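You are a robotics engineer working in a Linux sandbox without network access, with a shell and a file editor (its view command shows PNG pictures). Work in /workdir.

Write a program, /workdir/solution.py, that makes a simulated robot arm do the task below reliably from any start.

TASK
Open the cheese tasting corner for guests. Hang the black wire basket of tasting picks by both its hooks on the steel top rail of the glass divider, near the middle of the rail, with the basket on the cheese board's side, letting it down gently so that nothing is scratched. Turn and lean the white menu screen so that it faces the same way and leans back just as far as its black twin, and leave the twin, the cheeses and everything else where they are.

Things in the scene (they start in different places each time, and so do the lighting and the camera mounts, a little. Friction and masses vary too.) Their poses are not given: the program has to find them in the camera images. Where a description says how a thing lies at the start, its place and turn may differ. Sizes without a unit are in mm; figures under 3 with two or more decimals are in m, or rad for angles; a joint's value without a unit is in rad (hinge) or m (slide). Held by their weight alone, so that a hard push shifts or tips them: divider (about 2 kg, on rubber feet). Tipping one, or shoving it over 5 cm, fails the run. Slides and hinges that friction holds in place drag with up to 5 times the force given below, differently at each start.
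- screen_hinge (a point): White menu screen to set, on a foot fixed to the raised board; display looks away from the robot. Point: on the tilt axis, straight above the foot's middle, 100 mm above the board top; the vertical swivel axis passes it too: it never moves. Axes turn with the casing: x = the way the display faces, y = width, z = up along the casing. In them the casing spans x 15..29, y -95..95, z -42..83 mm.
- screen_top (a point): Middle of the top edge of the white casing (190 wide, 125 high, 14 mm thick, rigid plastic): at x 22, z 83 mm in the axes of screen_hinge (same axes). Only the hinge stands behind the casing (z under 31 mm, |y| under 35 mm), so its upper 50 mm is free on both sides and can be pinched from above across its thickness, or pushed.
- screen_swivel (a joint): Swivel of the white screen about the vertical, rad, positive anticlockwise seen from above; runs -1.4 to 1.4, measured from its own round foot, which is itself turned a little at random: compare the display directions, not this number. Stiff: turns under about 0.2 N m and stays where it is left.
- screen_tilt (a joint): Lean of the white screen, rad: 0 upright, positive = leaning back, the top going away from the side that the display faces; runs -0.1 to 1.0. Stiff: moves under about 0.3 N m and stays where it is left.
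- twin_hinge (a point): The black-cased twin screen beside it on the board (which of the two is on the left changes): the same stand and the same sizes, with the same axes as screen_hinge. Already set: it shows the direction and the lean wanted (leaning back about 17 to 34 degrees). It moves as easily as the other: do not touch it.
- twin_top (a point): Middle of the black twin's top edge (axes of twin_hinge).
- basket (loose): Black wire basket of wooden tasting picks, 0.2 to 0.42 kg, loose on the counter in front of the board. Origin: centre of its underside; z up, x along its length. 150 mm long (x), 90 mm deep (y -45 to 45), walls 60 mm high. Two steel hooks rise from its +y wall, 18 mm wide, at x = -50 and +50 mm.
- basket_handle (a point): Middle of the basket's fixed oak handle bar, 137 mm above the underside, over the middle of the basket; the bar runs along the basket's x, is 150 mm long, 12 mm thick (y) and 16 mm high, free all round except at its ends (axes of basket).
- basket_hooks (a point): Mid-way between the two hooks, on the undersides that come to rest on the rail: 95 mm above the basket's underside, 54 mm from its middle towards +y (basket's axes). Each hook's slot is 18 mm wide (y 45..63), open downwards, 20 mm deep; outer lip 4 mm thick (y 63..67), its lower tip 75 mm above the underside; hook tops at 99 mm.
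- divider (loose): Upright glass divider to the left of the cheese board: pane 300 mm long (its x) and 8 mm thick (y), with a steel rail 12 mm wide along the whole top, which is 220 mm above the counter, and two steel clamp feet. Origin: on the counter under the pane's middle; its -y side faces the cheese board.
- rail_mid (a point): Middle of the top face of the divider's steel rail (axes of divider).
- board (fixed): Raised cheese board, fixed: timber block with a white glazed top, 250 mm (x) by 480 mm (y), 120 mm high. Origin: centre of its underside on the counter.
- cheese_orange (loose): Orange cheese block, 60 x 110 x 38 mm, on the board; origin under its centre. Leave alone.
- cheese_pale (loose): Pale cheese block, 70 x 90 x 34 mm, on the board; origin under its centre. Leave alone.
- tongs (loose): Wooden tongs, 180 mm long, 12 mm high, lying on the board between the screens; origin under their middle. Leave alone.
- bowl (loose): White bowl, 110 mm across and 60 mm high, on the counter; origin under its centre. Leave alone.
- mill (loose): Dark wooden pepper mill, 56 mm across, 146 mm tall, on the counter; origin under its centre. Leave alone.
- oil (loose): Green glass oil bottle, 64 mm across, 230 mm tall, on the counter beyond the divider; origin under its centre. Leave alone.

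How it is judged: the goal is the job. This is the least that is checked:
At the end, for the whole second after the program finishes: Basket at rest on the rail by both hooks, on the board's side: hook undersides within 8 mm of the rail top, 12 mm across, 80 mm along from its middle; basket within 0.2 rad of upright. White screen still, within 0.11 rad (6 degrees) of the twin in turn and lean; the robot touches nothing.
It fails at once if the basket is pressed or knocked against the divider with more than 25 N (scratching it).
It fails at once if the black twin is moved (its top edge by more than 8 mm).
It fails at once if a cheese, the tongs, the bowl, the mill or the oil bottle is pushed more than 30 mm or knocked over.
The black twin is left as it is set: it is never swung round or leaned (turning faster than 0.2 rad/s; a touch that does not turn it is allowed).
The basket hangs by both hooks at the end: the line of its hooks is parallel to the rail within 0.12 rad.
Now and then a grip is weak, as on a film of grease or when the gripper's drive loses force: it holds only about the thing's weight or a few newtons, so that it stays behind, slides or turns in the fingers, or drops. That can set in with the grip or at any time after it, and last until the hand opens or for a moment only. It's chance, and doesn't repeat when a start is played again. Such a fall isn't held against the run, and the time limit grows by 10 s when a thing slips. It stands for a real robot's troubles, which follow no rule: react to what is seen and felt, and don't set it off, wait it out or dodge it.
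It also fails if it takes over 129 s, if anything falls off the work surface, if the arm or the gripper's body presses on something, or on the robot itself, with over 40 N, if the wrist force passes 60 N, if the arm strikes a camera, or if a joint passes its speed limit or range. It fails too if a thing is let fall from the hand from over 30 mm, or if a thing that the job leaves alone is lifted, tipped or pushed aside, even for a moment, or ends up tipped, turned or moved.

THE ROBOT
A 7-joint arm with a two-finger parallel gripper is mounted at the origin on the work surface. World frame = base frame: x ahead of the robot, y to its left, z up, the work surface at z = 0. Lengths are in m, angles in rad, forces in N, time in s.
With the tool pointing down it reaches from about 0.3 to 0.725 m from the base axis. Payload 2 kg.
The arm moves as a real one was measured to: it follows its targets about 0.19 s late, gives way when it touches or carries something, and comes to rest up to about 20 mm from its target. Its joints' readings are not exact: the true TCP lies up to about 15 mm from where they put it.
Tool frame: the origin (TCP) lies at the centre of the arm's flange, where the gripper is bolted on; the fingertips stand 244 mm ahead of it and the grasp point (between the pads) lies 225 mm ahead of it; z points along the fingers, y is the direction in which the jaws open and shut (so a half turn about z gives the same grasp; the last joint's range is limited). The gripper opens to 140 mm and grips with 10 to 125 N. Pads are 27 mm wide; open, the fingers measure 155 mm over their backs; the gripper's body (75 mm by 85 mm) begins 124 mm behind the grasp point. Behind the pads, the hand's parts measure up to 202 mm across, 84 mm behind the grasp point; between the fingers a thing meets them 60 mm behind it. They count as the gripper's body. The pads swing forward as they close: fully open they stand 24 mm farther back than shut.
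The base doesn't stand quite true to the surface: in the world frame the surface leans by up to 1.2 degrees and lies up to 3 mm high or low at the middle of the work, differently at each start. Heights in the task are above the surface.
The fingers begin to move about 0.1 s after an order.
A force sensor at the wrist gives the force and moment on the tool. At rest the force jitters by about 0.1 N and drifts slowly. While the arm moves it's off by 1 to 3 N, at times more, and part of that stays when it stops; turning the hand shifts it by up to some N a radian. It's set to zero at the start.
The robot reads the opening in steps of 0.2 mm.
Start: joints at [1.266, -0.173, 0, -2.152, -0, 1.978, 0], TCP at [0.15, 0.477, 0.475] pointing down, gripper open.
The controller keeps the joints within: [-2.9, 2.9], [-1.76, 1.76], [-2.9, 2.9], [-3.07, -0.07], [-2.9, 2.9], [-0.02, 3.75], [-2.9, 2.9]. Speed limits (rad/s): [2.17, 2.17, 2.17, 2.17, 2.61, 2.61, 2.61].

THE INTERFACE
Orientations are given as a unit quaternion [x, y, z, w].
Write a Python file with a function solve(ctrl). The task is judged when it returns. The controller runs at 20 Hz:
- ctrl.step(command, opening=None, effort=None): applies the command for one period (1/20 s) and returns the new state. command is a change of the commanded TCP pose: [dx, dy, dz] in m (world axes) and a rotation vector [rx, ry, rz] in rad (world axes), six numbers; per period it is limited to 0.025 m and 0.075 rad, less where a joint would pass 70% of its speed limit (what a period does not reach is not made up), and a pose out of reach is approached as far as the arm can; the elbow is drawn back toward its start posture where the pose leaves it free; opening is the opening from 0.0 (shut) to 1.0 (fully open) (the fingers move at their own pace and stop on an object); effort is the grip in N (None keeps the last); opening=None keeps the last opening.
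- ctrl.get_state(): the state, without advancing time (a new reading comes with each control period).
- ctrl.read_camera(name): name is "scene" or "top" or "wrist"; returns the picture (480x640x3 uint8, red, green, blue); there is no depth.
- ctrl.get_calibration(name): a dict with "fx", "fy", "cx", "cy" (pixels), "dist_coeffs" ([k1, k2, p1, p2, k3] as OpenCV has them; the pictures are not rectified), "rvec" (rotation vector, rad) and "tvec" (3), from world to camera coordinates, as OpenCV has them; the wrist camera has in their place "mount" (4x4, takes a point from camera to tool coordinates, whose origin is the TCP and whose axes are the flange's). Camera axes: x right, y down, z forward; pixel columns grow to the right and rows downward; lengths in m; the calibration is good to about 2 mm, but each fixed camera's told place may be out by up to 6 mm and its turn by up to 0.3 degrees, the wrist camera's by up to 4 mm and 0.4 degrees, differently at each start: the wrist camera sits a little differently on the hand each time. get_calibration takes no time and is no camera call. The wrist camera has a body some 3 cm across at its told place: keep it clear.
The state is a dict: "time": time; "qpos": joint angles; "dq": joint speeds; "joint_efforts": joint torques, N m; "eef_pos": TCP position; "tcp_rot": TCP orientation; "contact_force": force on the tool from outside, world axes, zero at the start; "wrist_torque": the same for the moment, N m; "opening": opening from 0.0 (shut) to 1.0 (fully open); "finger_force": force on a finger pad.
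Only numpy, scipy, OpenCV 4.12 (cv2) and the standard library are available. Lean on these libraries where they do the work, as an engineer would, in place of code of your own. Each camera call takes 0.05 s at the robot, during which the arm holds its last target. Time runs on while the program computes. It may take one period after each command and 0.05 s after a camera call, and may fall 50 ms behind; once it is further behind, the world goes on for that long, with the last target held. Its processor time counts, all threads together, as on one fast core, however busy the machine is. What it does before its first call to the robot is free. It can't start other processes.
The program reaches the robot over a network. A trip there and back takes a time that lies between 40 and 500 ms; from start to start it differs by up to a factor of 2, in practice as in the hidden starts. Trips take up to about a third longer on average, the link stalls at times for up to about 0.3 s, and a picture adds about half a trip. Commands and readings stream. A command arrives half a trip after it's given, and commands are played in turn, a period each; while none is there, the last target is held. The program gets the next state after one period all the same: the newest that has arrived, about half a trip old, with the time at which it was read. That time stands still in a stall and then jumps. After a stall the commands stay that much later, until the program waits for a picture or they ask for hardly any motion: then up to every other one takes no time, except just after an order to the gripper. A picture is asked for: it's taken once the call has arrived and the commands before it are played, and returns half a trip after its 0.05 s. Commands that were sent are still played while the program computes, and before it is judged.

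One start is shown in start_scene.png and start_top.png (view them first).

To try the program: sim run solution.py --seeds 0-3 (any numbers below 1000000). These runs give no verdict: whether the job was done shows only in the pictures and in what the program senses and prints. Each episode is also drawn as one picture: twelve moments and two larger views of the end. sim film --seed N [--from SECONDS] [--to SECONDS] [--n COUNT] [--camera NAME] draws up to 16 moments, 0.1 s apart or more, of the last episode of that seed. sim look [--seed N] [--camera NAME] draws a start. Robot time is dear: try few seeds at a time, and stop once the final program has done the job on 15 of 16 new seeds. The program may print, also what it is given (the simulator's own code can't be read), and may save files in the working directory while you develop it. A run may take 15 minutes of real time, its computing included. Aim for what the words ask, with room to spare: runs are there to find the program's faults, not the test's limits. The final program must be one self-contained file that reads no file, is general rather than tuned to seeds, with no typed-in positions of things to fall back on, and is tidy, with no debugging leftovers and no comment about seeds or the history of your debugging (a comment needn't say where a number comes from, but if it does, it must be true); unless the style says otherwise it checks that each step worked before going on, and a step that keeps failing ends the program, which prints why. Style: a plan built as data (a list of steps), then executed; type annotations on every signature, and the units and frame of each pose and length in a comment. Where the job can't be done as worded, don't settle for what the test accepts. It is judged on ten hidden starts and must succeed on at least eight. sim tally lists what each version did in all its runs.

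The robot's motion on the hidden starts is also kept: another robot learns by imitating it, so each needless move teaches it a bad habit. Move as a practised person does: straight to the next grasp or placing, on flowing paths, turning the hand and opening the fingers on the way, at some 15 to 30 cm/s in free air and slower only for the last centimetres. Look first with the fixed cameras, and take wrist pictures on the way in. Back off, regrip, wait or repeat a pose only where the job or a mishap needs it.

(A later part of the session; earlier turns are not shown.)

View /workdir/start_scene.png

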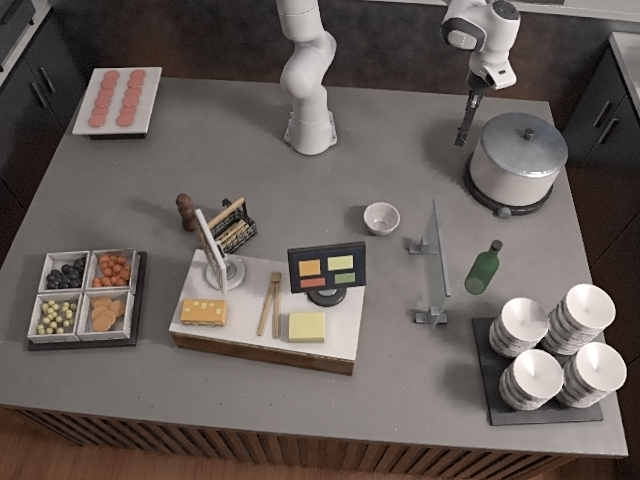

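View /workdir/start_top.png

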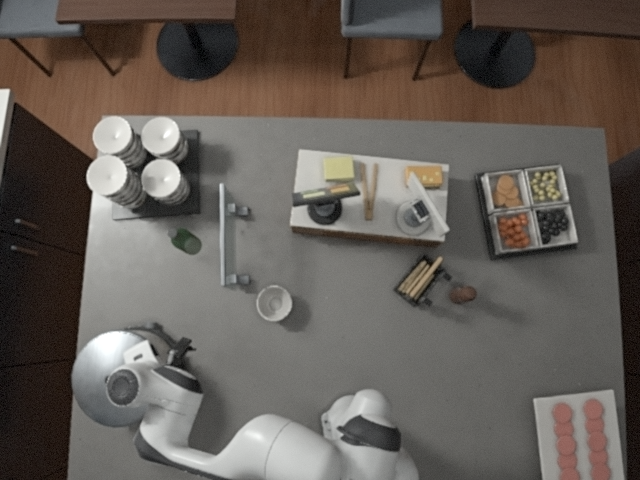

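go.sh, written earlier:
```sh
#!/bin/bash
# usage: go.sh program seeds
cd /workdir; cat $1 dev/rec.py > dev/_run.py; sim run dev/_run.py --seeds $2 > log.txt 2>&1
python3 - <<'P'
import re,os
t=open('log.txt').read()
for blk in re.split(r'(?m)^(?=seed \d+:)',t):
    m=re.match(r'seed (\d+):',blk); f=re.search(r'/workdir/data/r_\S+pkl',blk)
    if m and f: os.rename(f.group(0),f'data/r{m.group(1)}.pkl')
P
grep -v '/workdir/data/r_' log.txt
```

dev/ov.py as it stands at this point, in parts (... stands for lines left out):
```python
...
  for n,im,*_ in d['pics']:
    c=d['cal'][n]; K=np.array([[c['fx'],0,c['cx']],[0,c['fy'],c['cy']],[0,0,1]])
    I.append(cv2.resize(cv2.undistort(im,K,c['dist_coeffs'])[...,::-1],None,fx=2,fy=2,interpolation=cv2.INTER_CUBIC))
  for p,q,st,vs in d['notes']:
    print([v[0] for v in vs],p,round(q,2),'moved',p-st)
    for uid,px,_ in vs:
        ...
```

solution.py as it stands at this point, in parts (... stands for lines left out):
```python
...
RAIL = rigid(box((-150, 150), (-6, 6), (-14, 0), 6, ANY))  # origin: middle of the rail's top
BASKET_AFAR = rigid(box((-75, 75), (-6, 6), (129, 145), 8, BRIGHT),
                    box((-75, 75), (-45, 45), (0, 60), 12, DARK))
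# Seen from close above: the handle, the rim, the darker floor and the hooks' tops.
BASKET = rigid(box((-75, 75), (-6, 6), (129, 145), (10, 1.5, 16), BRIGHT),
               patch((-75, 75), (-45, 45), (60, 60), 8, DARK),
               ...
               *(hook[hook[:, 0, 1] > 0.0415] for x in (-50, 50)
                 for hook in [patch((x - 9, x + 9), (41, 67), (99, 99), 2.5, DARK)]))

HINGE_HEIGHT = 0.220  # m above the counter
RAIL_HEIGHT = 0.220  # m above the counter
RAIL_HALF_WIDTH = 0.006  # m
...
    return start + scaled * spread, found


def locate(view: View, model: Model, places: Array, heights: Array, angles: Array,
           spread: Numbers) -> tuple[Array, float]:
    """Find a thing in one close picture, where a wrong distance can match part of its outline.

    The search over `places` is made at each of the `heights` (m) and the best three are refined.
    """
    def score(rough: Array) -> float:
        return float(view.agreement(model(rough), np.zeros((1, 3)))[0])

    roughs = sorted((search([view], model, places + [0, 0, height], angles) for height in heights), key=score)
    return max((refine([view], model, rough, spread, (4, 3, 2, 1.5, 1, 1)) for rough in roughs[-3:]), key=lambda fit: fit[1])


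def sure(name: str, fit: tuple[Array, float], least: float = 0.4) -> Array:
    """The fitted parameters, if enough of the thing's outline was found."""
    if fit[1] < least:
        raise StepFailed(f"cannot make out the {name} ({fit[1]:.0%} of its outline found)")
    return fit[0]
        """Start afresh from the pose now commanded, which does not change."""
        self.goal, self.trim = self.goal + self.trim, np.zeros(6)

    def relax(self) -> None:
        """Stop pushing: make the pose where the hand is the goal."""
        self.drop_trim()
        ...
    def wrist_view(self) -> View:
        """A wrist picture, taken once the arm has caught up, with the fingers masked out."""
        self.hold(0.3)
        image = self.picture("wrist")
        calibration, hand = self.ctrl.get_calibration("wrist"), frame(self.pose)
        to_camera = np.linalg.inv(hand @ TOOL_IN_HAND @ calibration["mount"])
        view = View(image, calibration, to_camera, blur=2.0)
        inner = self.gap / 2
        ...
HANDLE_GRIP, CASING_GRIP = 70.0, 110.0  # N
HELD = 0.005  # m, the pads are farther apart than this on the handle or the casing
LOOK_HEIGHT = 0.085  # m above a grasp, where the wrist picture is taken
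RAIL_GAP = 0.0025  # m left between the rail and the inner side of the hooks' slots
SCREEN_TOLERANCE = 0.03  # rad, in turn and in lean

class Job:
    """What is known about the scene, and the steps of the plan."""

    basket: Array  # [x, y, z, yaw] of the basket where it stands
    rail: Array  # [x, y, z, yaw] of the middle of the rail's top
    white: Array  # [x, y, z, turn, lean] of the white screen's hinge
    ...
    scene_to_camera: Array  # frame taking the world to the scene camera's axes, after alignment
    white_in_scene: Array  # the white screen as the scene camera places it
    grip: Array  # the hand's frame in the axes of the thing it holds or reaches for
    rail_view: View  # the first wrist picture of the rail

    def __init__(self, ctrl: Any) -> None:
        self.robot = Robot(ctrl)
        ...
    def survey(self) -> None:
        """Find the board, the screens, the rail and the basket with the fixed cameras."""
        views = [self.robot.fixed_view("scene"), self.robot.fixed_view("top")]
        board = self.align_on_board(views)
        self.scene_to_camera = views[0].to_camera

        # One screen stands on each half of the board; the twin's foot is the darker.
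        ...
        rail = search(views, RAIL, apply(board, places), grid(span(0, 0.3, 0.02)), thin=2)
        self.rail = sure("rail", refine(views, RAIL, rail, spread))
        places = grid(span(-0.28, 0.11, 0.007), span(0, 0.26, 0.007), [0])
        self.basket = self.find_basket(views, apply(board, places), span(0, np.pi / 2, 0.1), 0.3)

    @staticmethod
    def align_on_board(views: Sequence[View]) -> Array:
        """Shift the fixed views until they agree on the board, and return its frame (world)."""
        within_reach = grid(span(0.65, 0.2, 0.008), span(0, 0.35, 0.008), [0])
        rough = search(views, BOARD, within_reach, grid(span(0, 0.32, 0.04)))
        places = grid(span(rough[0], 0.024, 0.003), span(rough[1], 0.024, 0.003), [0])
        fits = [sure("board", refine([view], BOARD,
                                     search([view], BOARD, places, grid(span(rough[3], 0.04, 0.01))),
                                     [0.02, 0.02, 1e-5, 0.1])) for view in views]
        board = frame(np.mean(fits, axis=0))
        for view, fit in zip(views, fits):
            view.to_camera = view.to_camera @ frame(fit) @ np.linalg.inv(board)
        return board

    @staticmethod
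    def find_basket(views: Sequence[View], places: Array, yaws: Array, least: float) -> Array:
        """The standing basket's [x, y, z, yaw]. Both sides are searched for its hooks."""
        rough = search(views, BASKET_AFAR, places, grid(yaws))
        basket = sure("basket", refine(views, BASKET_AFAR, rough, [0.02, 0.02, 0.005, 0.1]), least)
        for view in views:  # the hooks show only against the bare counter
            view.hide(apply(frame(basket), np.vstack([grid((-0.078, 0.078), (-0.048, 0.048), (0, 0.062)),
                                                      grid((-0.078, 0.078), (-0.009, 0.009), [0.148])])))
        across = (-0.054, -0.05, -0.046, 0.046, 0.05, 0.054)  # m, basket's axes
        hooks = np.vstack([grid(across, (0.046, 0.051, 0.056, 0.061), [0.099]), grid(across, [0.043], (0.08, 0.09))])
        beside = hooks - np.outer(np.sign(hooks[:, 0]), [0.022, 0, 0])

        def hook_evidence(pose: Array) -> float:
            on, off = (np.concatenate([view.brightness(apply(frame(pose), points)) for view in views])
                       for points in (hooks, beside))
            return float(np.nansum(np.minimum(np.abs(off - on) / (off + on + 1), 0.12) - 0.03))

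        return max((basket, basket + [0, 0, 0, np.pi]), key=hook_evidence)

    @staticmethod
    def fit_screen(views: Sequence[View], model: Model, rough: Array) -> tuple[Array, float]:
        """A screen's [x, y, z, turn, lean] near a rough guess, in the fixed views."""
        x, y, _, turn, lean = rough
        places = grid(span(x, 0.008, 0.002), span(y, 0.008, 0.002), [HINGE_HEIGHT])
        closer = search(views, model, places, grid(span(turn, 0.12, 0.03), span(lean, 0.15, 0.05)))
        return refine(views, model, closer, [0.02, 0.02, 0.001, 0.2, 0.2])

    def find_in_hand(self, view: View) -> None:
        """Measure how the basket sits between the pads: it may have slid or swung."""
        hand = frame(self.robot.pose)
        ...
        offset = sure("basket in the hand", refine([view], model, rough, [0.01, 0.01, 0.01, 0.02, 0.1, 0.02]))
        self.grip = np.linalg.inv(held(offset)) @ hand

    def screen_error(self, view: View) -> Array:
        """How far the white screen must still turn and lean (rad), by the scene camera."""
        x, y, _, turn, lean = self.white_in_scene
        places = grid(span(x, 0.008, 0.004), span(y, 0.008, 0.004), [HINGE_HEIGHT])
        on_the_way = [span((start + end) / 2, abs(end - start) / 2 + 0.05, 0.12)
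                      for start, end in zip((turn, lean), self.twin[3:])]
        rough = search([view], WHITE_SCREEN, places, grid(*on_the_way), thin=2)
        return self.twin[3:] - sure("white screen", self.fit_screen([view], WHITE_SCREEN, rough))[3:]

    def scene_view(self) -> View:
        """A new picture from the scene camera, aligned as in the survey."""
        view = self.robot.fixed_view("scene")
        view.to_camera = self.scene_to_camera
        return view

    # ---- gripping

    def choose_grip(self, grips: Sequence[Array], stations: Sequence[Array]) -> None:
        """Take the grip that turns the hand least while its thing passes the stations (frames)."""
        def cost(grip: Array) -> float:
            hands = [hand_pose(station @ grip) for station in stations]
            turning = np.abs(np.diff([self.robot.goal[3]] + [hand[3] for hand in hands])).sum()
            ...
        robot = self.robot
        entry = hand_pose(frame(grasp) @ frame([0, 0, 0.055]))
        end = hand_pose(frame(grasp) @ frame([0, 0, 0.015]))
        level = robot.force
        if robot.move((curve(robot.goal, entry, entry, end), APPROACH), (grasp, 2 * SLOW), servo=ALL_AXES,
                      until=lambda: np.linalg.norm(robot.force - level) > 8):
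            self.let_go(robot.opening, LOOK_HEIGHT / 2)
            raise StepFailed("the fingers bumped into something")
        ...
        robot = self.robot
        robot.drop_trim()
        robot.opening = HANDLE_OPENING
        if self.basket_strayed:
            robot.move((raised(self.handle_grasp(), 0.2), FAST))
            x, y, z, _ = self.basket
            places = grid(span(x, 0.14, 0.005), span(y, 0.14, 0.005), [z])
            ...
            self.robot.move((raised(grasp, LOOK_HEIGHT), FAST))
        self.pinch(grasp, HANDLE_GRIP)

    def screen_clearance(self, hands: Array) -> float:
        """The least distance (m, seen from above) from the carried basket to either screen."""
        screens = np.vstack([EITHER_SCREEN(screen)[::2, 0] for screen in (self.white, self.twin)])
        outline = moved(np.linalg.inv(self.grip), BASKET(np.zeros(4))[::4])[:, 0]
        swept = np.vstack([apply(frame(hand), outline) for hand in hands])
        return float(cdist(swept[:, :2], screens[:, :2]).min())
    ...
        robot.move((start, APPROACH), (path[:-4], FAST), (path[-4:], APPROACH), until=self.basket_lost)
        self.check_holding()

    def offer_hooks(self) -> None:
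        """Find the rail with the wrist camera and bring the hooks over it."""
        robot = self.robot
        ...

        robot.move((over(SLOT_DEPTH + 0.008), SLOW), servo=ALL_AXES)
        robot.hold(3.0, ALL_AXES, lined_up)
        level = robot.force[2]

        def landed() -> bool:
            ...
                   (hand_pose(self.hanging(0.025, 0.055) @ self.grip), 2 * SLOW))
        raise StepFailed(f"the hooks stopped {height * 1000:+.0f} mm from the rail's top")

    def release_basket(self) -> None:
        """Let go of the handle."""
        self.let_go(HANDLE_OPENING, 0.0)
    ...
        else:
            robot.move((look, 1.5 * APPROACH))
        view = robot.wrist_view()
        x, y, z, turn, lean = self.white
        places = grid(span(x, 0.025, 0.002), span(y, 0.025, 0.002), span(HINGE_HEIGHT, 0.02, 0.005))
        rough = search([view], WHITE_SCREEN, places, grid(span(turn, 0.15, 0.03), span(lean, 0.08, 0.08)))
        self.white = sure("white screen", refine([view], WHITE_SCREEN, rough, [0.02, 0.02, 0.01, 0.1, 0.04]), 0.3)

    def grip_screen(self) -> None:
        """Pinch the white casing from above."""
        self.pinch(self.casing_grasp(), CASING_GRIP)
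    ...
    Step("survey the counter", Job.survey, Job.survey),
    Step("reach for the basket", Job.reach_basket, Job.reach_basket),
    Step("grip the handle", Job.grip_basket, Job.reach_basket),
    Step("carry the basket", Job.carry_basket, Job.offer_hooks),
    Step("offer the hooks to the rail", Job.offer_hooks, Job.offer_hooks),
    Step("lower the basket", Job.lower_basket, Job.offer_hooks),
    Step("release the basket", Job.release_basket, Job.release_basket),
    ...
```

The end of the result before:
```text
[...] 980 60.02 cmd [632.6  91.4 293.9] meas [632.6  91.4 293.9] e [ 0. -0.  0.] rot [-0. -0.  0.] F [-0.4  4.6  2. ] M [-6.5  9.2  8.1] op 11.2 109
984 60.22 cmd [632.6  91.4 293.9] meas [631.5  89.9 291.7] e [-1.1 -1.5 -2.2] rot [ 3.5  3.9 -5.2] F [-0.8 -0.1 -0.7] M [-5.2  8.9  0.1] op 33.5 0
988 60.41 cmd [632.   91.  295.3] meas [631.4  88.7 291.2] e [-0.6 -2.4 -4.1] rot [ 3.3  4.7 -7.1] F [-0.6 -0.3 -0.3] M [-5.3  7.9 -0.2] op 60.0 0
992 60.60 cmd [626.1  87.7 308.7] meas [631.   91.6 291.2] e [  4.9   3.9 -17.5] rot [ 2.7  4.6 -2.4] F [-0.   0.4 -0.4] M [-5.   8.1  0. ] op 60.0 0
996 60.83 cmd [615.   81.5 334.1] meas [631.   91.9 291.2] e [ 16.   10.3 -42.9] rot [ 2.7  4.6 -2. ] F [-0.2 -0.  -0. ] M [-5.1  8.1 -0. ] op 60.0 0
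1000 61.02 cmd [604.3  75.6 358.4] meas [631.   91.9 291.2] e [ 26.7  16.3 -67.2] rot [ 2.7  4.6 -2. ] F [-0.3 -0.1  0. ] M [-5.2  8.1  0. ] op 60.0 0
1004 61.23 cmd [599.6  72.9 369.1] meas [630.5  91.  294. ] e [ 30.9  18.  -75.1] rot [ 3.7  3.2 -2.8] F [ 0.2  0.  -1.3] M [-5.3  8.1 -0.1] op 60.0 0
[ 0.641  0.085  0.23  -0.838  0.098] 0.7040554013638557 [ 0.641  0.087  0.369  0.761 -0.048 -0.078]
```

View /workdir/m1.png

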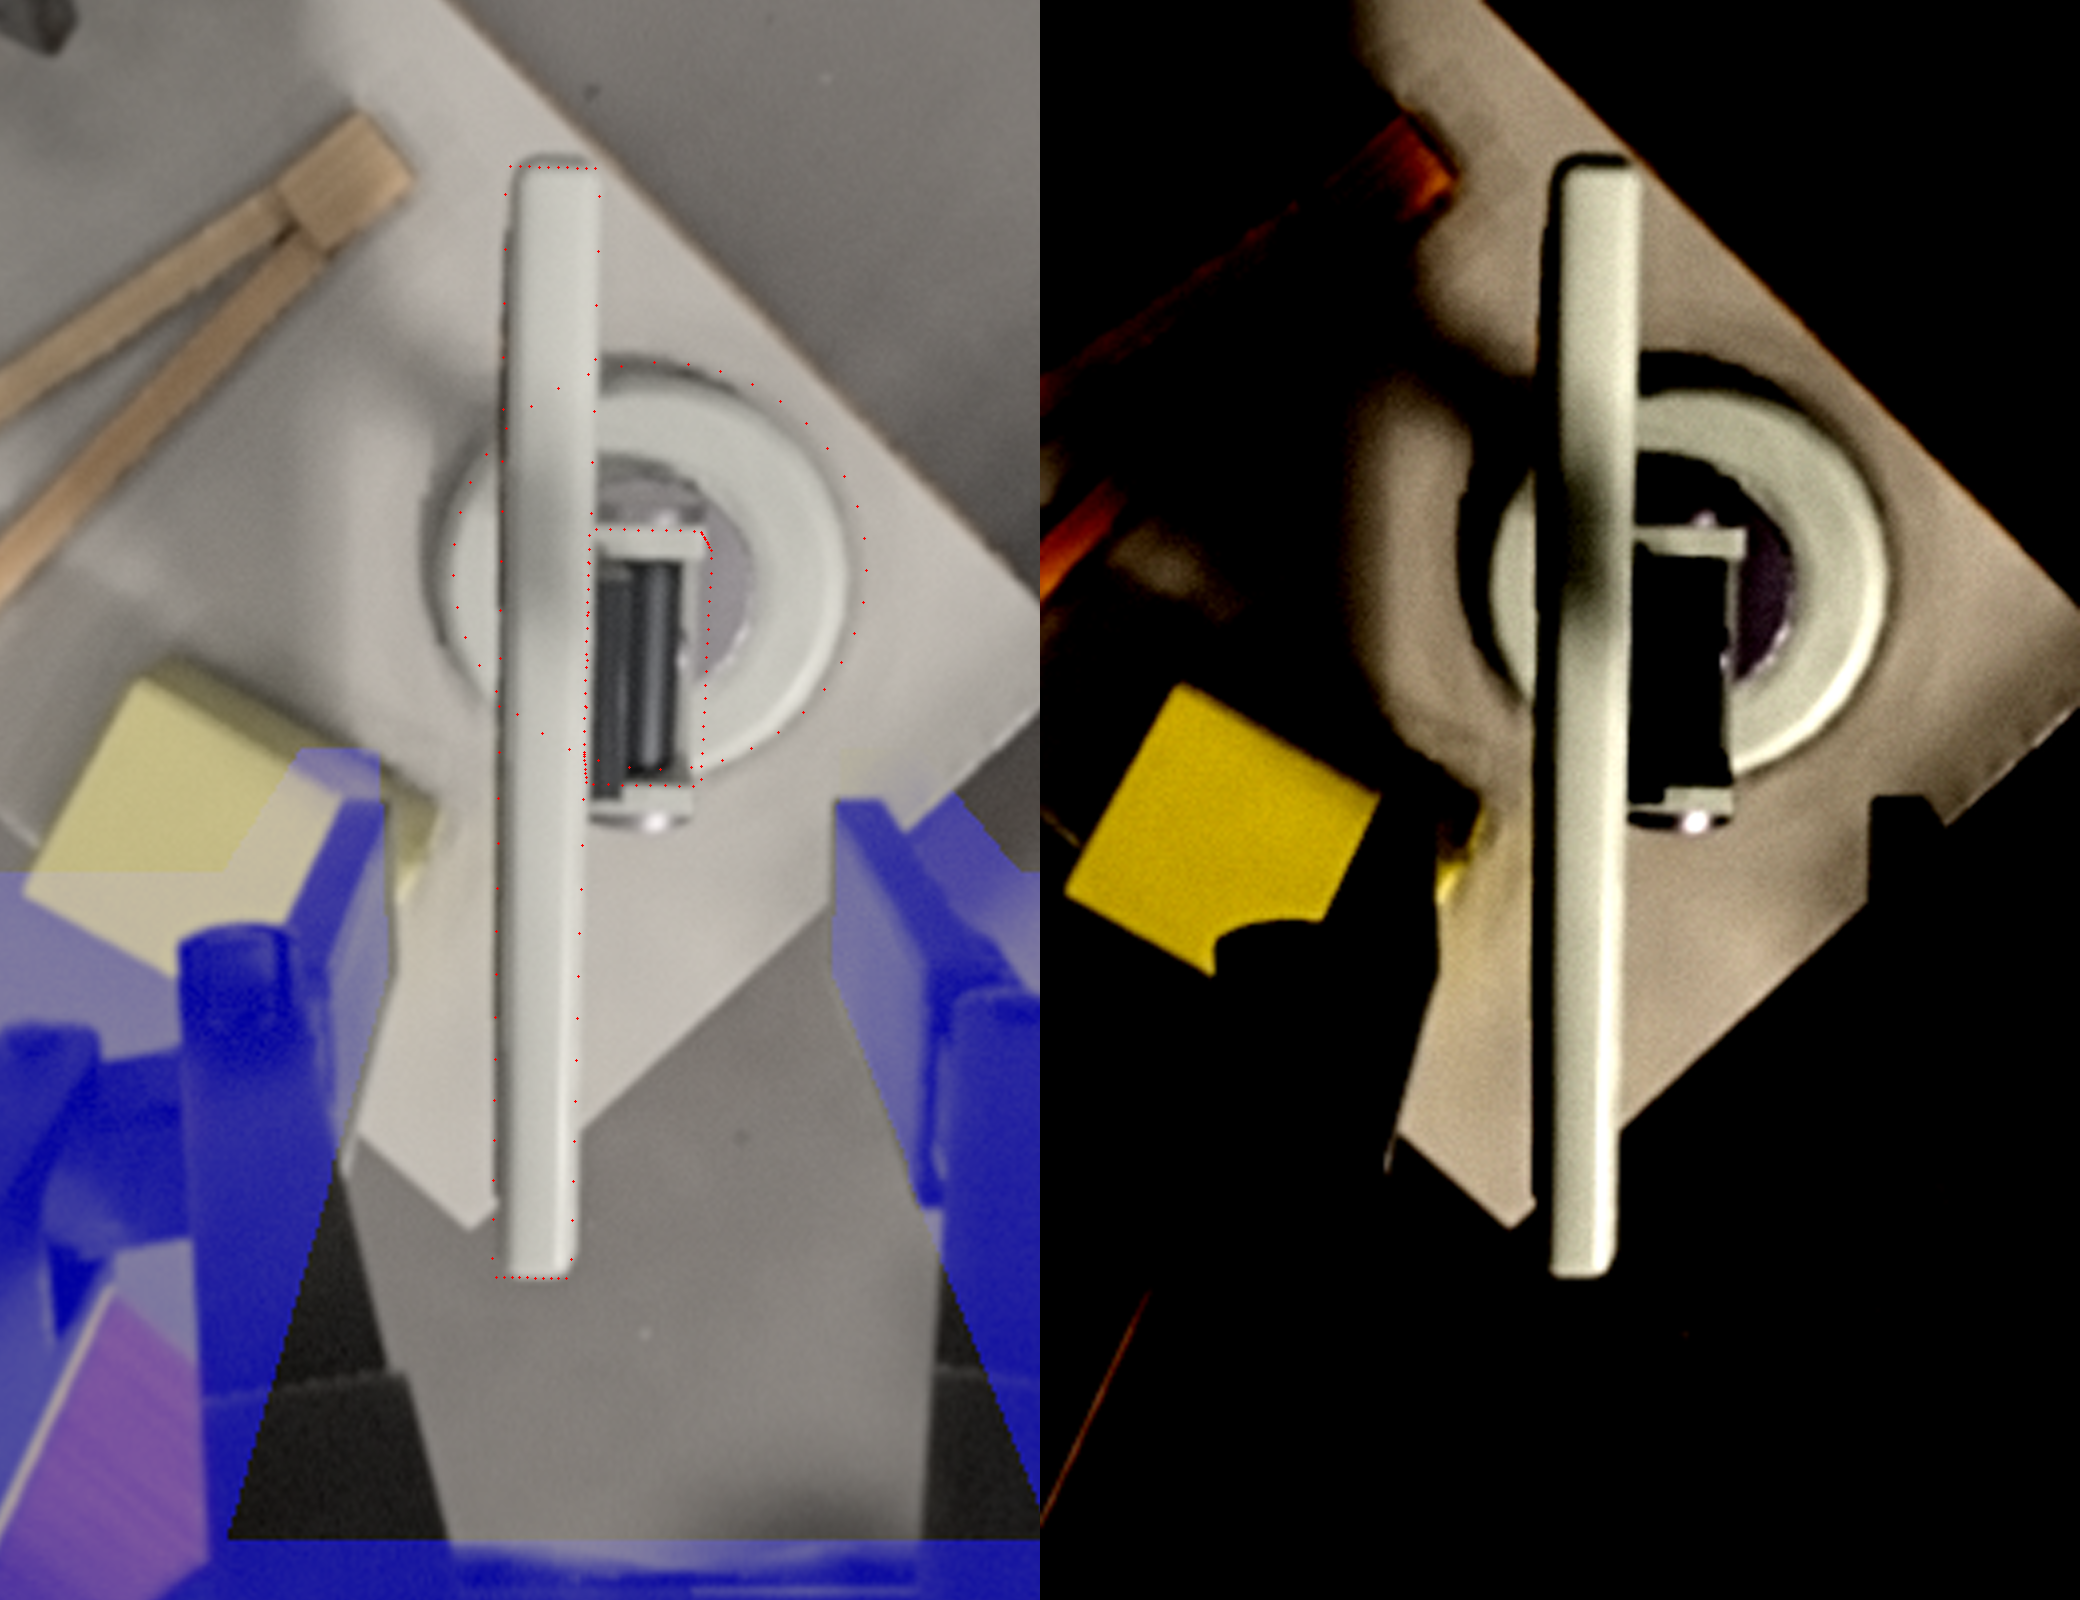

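```bash
cd /workdir; python3 - <<'E'
s=open('solution.py').read()
def rep(a,b):
    global s
    assert s.count(a)==1,(s.count(a),a); s=s.replace(a,b)
def between(a,b,new):
    global s
    i=s.index(a); j=s.index(b,i); s=s[:i]+new+s[j:]
between("# Seen from close above","HINGE_HEIGHT =",'''# Seen from close above, the short edges that tell a thing's distance are sampled densely.
BASKET_TOP = np.concatenate([
    box((-75, 75), (-6, 6), (129, 145), (10, 1.5, 16), BRIGHT),
    patch((-75, 75), (-45, 45), (60, 60), 8, DARK),
    *(hook[hook[:, 0, 1] > 0.0415] for x in (-50, 50)
      for hook in [patch((x - 9, x + 9), (41, 67), (99, 99), 2.5, DARK)])])
BASKET_FLOOR = patch((-71, 71), (-42, 42), (3, 3), (8, 90, 1), DARK)
CASING_TOP = box((15, 29), (-95, 95), (70, 83), (1.5, 8, 13), ANY)

''')
between("def locate(","def sure(",'''def locate(view: View, model: Model, places: Array, heights: Array, angles: Array,
           spread: Numbers) -> tuple[Array, float]:
    """Find a thing in one close picture, where a wrong distance can match part of its outline.

    The search over `places` is made at each of the `heights` (m) and the best three are refined.
    """
    def score(rough: Array) -> float:
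        return float(view.agreement(model(rough), np.zeros((1, 3)))[0])

    roughs = sorted((search([view], model, places + [0, 0, height], angles, thin=2)
                     for height in heights), key=score)
    fits = [refine([view], model, rough, spread, (4, 3, 2, 1.5, 1)) for rough in roughs[-3:]]
    return max(fits, key=lambda fit: fit[1])


''')
rep('''    def relax(self)''','''    def anchor(self) -> None:
        """Take the resting hand's pose as the goal, and what it lacks to the command as the trim."""
        self.goal, self.trim = self.pose, self.goal + self.trim - self.pose
        self.history += [(self.goal, self.trim)] * (self.lag + 4)

    def relax(self)''')
rep('''        image = self.picture("wrist")
''','''        image = self.picture("wrist")
        self.anchor()
''')
rep("    rail_view: View  # the first wrist picture of the rail\n","    sight: float  # sideways run per drop of the wrist camera's line of sight to the rail\n")
rep("span(0, np.pi / 2, 0.1), 0.3)","span(0, np.pi / 2, 0.1))")
rep("yaws: Array, least: float) -> Array:","yaws: Array) -> Array:")
rep("0.005, 0.1]), least)","0.005, 0.1]), 0.3)")
between("    def find_in_hand","    def screen_error",'''    @staticmethod
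    def place_basket(view: View, base: Array, places: Array, heights: Array, angles: Array) -> tuple[Array, float]:
        """The frame (world) of the basket's grasp point in a wrist picture, and the share found.

        It is looked for at `places` and `heights` (m, world axes) from the frame `base`, turned
        against it by the rows of `angles`.
        """
        def grasp_frame(offset: Array) -> Array:
            return frame(offset[:3]) @ base @ frame([0, 0, 0, *offset[3:]])

        def model(*parts: Array) -> Model:
            edges = moved(frame([0, 0, -HANDLE_GRASP]), np.concatenate(parts))
            return lambda offset: moved(grasp_frame(offset), edges)

        spread = [0.01, 0.01, 0.01, 0.03, 0.04, 0.02]
        offset, _ = locate(view, model(BASKET_TOP, BASKET_FLOOR), places, heights, angles, spread)
        offset, found = refine([view], model(BASKET_TOP), offset, spread, (1.5, 1, 1))
        return grasp_frame(offset), found

    def find_in_hand(self, view: View) -> None:
        """Measure how the basket sits between the pads: it may have slid or swung."""
        hand = frame(self.robot.pose)
        base = hand @ frame([0, 0, 0, np.pi * (self.grip[0, 0] < 0)])
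        places = grid(span(0, 0.018, 0.002), span(0, 0.006, 0.002), [0]) @ hand[:3, :3].T
        grasp = sure("basket in the hand", self.place_basket(
            view, base, places, span(-0.015, 0.025, 0.005), grid([0], span(0, 0.42, 0.07), [0])))
        self.grip = np.linalg.inv(grasp @ frame([0, 0, -HANDLE_GRASP])) @ hand

''')
between("        if self.basket_strayed:\n","    def screen_clearance",'''        height = 2 * LOOK_HEIGHT if self.basket_strayed else LOOK_HEIGHT
        look = raised(self.handle_grasp(), height)
        arch = min(0.06, np.linalg.norm(look[:2] - robot.goal[:2]) / 4)
        robot.move((curve(robot.goal, raised((robot.goal + look) / 2, arch), raised(look, arch), look), FAST))
        view = robot.wrist_view()
        x, y, z, yaw = self.basket
        if self.basket_strayed:
            x, y, z, yaw = search([view], BASKET_AFAR, grid(span(x, 0.14, 0.004), span(y, 0.14, 0.004), [z]),
                                  grid(span(0, np.pi / 2, 0.05)), thin=2)
        places = grid(span(0, 0.03, 0.003), span(0, 0.03, 0.003), [0])
        fits = [self.place_basket(view, frame([x, y, HANDLE_GRASP, yaw + half_turn]), places,
                                  span(0, 0.02, 0.005), grid(span(0, 0.06, 0.03), [0], [0]))
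                for half_turn in (0, np.pi)]  # the hooks may be on either side
        self.basket = raised(pose_of(sure("basket", max(fits, key=lambda fit: fit[1]))), -HANDLE_GRASP)[:4]
        self.basket_strayed = False

    def grip_basket(self) -> None:
        """Take the basket by the middle of its handle."""
        self.pinch(self.handle_grasp(), HANDLE_GRIP)

''')
rep('''        if robot.move((curve(robot.goal, entry, entry, end), APPROACH), (grasp, 2 * SLOW), servo=ALL_AXES,
''','''        if np.any(np.abs(grasp - robot.goal)[[0, 1, 3]] > [0.07, 0.07, 0.3]):
            robot.move((hand_pose(frame(grasp) @ frame([0, 0, LOOK_HEIGHT])), FAST))
        level = robot.force
        if robot.move((curve(robot.goal, entry, entry, end), APPROACH), (grasp, 2 * SLOW), servo=ALL_AXES,
''')
rep("        level = robot.force\n        if np.any","        if np.any")
rep("outline = moved(np.linalg.inv(self.grip), BASKET(np.zeros(4))[::4])[:, 0]","outline = apply(np.linalg.inv(self.grip), BASKET_TOP[::5, 0])")
between("    def offer_hooks","    def release_basket",'''    def sight_rail(self) -> None:
        """Measure the held basket and the rail in one wrist picture."""
        view = self.robot.wrist_view()
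        self.check_holding()
        self.find_in_hand(view)
        basket = frame(self.robot.pose) @ np.linalg.inv(self.grip)
        view.hide(apply(basket, grid((-0.078, 0.078), (-0.047, 0.047), (0.0, 0.062))))
        view.hide(apply(basket, grid((-0.062, -0.038), (0.04, 0.069), (0.075, 0.1))))
        view.hide(apply(basket, grid((0.038, 0.062), (0.04, 0.069), (0.075, 0.1))))
        places = apply(frame(self.rail), grid(span(0, 0.024, 0.004), span(0, 0.03, 0.001), [0]))
        rough = search([view], RAIL, places, grid(span(self.rail[3], 0.05, 0.01)))
        self.rail = sure("rail", refine([view], RAIL, rough, [0.02, 0.02, 0.01, 0.05]))
        _, aside, above = np.linalg.inv(view.to_camera @ frame(self.rail))[:3, 3]
        self.sight = -aside / above

    def lower_basket(self) -> None:
        """Bring the hooks over the rail and let them down until it takes the weight.

        The hooks' mouths come in along the camera's line of sight to the rail, so that they meet
        it even where its distance was misjudged.
        """
        robot = self.robot

        def over(height: float, clear: float = 0.0) -> Array:
            return hand_pose(self.hanging(RAIL_GAP + clear, height) @ self.grip)

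        def on_sight_line(above: float) -> Array:
            return over(SLOT_DEPTH + above, self.sight * above)

        def lined_up() -> bool:
            _, y, z, yaw, _, _ = self.hooks_at()
            off_line = y + RAIL_GAP + self.sight * (z - SLOT_DEPTH)
            return abs(off_line) + 0.05 * abs(yaw) < 0.002 or self.basket_lost()

        level = robot.force

        def blocked() -> bool:
            return np.linalg.norm((robot.force - level)[:2]) > 5 or self.basket_lost()

        def landed() -> bool:
            return robot.force[2] - level[2] > 2.5 or self.basket_lost()

        felt = False
        if not robot.move((on_sight_line(0.024), 2 * SLOW), (on_sight_line(0.014), SLOW), servo=ALL_AXES, until=blocked):
            robot.hold(3.0, ALL_AXES, lined_up)
            level = robot.force
            felt = robot.move((on_sight_line(-0.004), SLOW), (over(0.004), SLOW), (over(-0.025), CREEP), until=landed)
            robot.hold(robot.lag * PERIOD / 2)
        height = self.hooks_at()[2]
        if felt and height < 0.6 * SLOT_DEPTH and not self.basket_lost():
            return
        self.check_holding()
        robot.move((raised(robot.goal, max(0.0, 0.04 - height)), 2 * SLOW),
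                   (hand_pose(self.hanging(0.025, 0.055) @ self.grip), 2 * SLOW))
        raise StepFailed(f"the hooks stopped {height * 1000:+.0f} mm from the rail's top")

''')
between("        x, y, z, turn, lean = self.white\n","    def grip_screen",'''        x, y, _, turn, lean = self.white
        # The casing is white on white, so the board's outline and the foot guide the search.
        around = moved(frame(-self.white[:3]), np.concatenate([BOARD(self.board), moved(frame(self.white[:3]), FOOT)]))

        def casing(screen: Array) -> Array:
            return moved(casing_frame(screen), CASING_TOP)

        def in_place(screen: Array) -> Array:
            return np.concatenate([casing(screen), moved(frame(screen[:3]), around)])

        rough, _ = locate(view, in_place, grid(span(x, 0.027, 0.003), span(y, 0.027, 0.003), [0]),
                          span(HINGE_HEIGHT, 0.02, 0.005), grid(span(turn, 0.12, 0.03), span(lean, 0.08, 0.04)),
                          [0.02, 0.02, 0.01, 0.1, 0.04])
        places = grid(span(rough[0], 0.01, 0.002), span(rough[1], 0.01, 0.002), [0])
        self.white = sure("white screen", locate(view, casing, places, span(rough[2], 0.008, 0.004),
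                                                 grid(span(rough[3], 0.02, 0.02), [lean]), [0.02, 0.02, 0.005, 0.1, 0.001]), 0.3)

''')
rep('''        board = self.align_on_board(views)
''','''        self.board = self.align_on_board(views)
        board = frame(self.board)
''')
rep('''        board = frame(np.mean(fits, axis=0))
        for view, fit in zip(views, fits):
            view.to_camera = view.to_camera @ frame(fit) @ np.linalg.inv(board)
''','''        board = np.mean(fits, axis=0)
        for view, fit in zip(views, fits):
            view.to_camera = view.to_camera @ frame(fit) @ np.linalg.inv(frame(board))
''')
rep("and return its frame (world)","and return its [x, y, z, yaw]")
rep("    basket: Array  # [x","    board: Array  # [x, y, z, yaw] of the board\n    basket: Array  # [x")
rep("CASING_TOP = box","FOOT = ring(53, -95, ANY)\nCASING_TOP = box")
rep("RAIL_GAP = 0.0025","RAIL_GAP = 0.002")
s=s.replace("Job.offer_hooks","Job.sight_rail").replace("offer the hooks to the rail","sight the rail")
rep('''        around = moved(frame(-self.white[:3]), np.concatenate([BOARD(self.board), moved(frame(self.white[:3]), FOOT)]))''','''        around = np.concatenate([moved(frame(-self.white_in_scene[:3]), BOARD(self.board)), FOOT])''')
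open('solution.py','w').write(s)
E
sed -i 's/    print(\[v\[0\] for v in vs\],p,round(q,2).*/    if V: print([v[0] for v in vs],p,round(q,2),"moved",p-st)/; s/^rows=\[\]/import os; V=os.environ.get("V"); rows=[]/' dev/ov.py
python3 - <<'E'
s=open('/workdir/dev/ov.py').read()
s=s.replace("  for p,q,st,vs in d['notes']:","  N=d['notes']; K=[]\n  for i,n in enumerate(N):\n    key=(n[3][0][0],len(n[0])); grp=[m for m in N if (m[3][0][0],len(m[0]))==key]\n    if len(n[0])==5 and len(grp)==6: best=max(grp[3:],key=lambda m:m[1])\n    elif len(n[0])==6: best=max(grp[3::4],key=lambda m:m[1])\n    else: best=grp[-1]\n    if n is best or key[0]<2: K.append(n)\n  print('seed',seed)\n  for p,q,st,vs in K:")
open('/workdir/dev/ov.py','w').write(s)
E
dev/go.sh solution.py 0-2; V=1 python3 dev/ov.py 0 1 2
```

View /workdir/m1.png

```text
seed 0: ran (28.88 s, 1.32 s of it while the program computed)
  peaks (forces smoothed over 0.04 s; joint_speed as a share of its limit): {'wrist_N': 44.8, 'joint_speed': 0.45}
  printed:
      1.5 s  done: survey the counter
      5.9 s  done: reach for the basket
      8.8 s  done: grip the handle
     12.4 s  done: carry the basket
     13.5 s  done: sight the rail
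     19.8 s  failed to lower the basket: the hooks stopped +21 mm from the rail's top
     20.9 s  done: sight the rail
     25.4 s  failed to lower the basket: the hand met something hard
     26.5 s  done: sight the rail
     26.9 s  failed to lower the basket: the hand met something hard
    giving up: could not lower the basket in 3 tries
seed 1: ran (26.47 s, 1.76 s of it while the program computed)
  peaks (forces smoothed over 0.04 s; joint_speed as a share of its limit): {'wrist_N': 6.77, 'joint_speed': 0.43}
  printed:
      0.9 s  done: survey the counter
      5.3 s  done: reach for the basket
      7.9 s  done: grip the handle
     10.6 s  done: carry the basket
     11.4 s  done: sight the rail
     14.2 s  failed to lower the basket: the hooks stopped +72 mm from the rail's top
     15.1 s  done: sight the rail
     22.2 s  failed to lower the basket: the hooks stopped +30 mm from the rail's top
     23.0 s  failed to sight the rail: cannot make out the rail (24% of its outline found)
     24.0 s  failed to sight the rail: cannot make out the rail (24% of its outline found)
     24.9 s  failed to sight the rail: cannot make out the rail (24% of its outline found)
    giving up: could not sight the rail in 3 tries
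seed 2: ran (27.47 s, 1.41 s of it while the program computed)
  peaks (forces smoothed over 0.04 s; joint_speed as a share of its limit): {'wrist_N': 34.93, 'joint_speed': 0.44}
  printed:
      1.3 s  done: survey the counter
      5.7 s  done: reach for the basket
      8.7 s  done: grip the handle
     12.3 s  done: carry the basket
     13.4 s  done: sight the rail
     19.2 s  failed to lower the basket: the hooks stopped +23 mm from the rail's top
     20.3 s  done: sight the rail
     23.4 s  failed to lower the basket: the hand met something hard
     24.5 s  done: sight the rail
     25.6 s  failed to lower the basket: the hooks stopped +86 mm from the rail's top
    giving up: could not lower the basket in 3 tries
seed 0 drawn, picture: /workdir/pics/film_21_0.png
seed 1 drawn, picture: /workdir/pics/film_21_1.png
seed 2 drawn, picture: /workdir/pics/film_21_2.png
3 run
seed 0
[0] [ 0.6867 -0.093   0.     -0.092 ] 0.77 moved [-0.0003  0.      0.     -0.002 ]
[1] [ 0.6988 -0.0957 -0.     -0.1033] 0.93 moved [-0.0002  0.0003 -0.      0.0067]
[0] [ 0.6238 -0.2304  0.2188 -0.2321  0.485 ] 0.79 moved [-0.0005 -0.0001 -0.0012 -0.0221 -0.015 ]
[0, 1] [ 0.65    0.052   0.2206 -1.1151  0.0669] 0.68 moved [ 0.0004 -0.0004  0.0006 -0.0151  0.0169]
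[0, 1] [ 0.55    0.3875  0.2213 -0.0972] 0.7 moved [0.001  0.0005 0.0013 0.0028]
[0, 1] [0.4268 0.04   0.0046 0.0276] 0.76 moved [0.0025 0.0025 0.0046 0.0276]
[2] [ 0.0136 -0.0075  0.0101 -0.0217  0.0097  0.0195] 0.71 moved [-0.0001 -0.      0.0002  0.0006  0.0004  0.0059]
[3] [ 0.0001 -0.0007 -0.0028  0.0001  0.0093 -0.004 ] 0.65 moved [-0.0001 -0.     -0.0002 -0.003   0.      0.0073]
[3] [ 0.5575  0.3809  0.2144 -0.103 ] 0.83 moved [ 0.0043  0.0018 -0.0069 -0.0058]
[4] [ 0.0002 -0.0006 -0.0029  0.0004  0.0096 -0.0063] 0.68 moved [-0.     -0.     -0.0002 -0.0015  0.0007  0.0045]
[4] [ 0.5846  0.3907  0.157  -0.1033] 0.88 moved [ 0.0191  0.0097 -0.0575 -0.0003]
[5] [ 0.0004 -0.0002 -0.0025 -0.001  -0.0097  0.0075] 0.65 moved [-0.     -0.0001 -0.0001 -0.0015  0.0005  0.0052]
[5] [ 0.5785  0.3902  0.1574 -0.1042] 0.91 moved [ 0.0019 -0.0014  0.0004  0.0092]
seed 1
[0] [ 0.7114 -0.0258 -0.      0.0935] 0.69 moved [ 0.0014  0.0012 -0.      0.0035]
[1] [ 0.6973 -0.0146 -0.      0.0896] 0.88 moved [-0.0007  0.0004 -0.     -0.0104]
[0] [ 0.6551 -0.166   0.2191  0.1954  0.2832] 0.82 moved [-0.0014 -0.0005 -0.0009 -0.0046 -0.0168]
[0, 1] [ 0.6378  0.1101  0.2234 -0.6118 -0.0087] 0.72 moved [ 0.0026 -0.0011  0.0034 -0.0118 -0.0087]
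[0, 1] [0.5903 0.3946 0.2272 0.0181] 0.5 moved [-0.0056  0.      0.0072 -0.0219]
[0, 1] [ 0.4442  0.0461  0.0068 -1.4725] 0.77 moved [-0.0009 -0.0013  0.0068  0.0275]
[2] [ 0.0105 -0.0072  0.0075 -0.0155 -0.0059 -0.0057] 0.52 moved [ 0.0001 -0.0001  0.      0.0002  0.0015  0.0081]
[3] [-0.0014  0.0025  0.0031  0.0082  0.0184 -0.0093] 0.67 moved [ 0.     -0.     -0.0001  0.0012 -0.0013 -0.0009]
[3] [0.6198 0.4116 0.1426 0.0104] 0.69 moved [ 0.0254  0.0189 -0.0846  0.0123]
[4] [-0.0015  0.0023  0.0014  0.01    0.0247 -0.0226] 0.75 moved [ 0.      0.     -0.      0.0004 -0.0012 -0.0009]
[4] [0.6246 0.4398 0.1438 0.0123] 0.52 moved [ 0.0012 -0.0009  0.0012  0.0119]
[5] [-0.0014  0.0024  0.0015  0.0073  0.0249 -0.0125] 0.74 moved [ 0.     -0.     -0.0001  0.0009 -0.0008 -0.0003]
[5] [0.6503 0.4573 0.1437 0.085 ] 0.24 moved [ 0.0018 -0.0008 -0.0001  0.0226]
[6] [-0.0014  0.0024  0.0015  0.0068  0.0254 -0.0127] 0.74 moved [ 0.     -0.      0.      0.0005 -0.0004 -0.0009]
[6] [0.6511 0.4571 0.1443 0.0857] 0.24 moved [ 0.0026 -0.001   0.0004  0.0233]
[7] [-0.0014  0.0024  0.0015  0.0069  0.0243 -0.0126] 0.74 moved [ 0.     -0.      0.      0.0004 -0.0005 -0.0007]
[7] [0.6462 0.4569 0.1438 0.085 ] 0.24 moved [-0.0023 -0.0012 -0.      0.0227]
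seed 2
[0] [ 0.7121 -0.0435 -0.     -0.0755] 0.74 moved [ 0.0011 -0.0015 -0.     -0.0055]
[1] [ 0.7185 -0.0517  0.     -0.0889] 0.91 moved [-0.0015 -0.0007  0.     -0.0089]
[0] [ 0.6456 -0.1822  0.2182  0.0222  0.4866] 0.79 moved [-0.0014 -0.0016 -0.0018 -0.0378  0.0366]
[0, 1] [ 0.671   0.0967  0.2179 -0.9063  0.0673] 0.54 moved [-0.002   0.0027 -0.0021  0.0037 -0.0327]
[0, 1] [0.5432 0.403  0.2153 0.0506] 0.6 moved [ 0.0057  0.0025 -0.0047 -0.0094]
[0, 1] [0.4836 0.0558 0.001  0.2042] 0.71 moved [ 0.0056 -0.0004  0.001   0.0042]
[2] [ 0.0102 -0.0073  0.0059 -0.0036  0.0134  0.0042] 0.71 moved [-0.0001 -0.0001  0.0001  0.0001  0.0029  0.0044]
[3] [ 0.0038 -0.0005 -0.004  -0.0045  0.024  -0.0103] 0.71 moved [ 0.     -0.0002 -0.0001  0.0005  0.0006  0.0056]
[3] [0.5553 0.3947 0.2064 0.0262] 0.78 moved [ 0.0037  0.0013 -0.0089  0.0056]
[4] [ 0.0008 -0.0003 -0.0025 -0.006  -0.0132 -0.0056] 0.67 moved [ 0.     -0.0002 -0.0001 -0.0002  0.0001  0.0065]
[4] [0.5734 0.412  0.1397 0.027 ] 0.9 moved [ 0.0181  0.0153 -0.0667  0.0009]
[5] [ 0.0009 -0.0003 -0.0024 -0.0023 -0.02    0.0016] 0.71 moved [ 0.     -0.0002 -0.0001  0.0001 -0.0001  0.0063]
[5] [0.569  0.4088 0.1442 0.0255] 0.9 moved [-0.0005 -0.0011  0.0045 -0.0015]
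```

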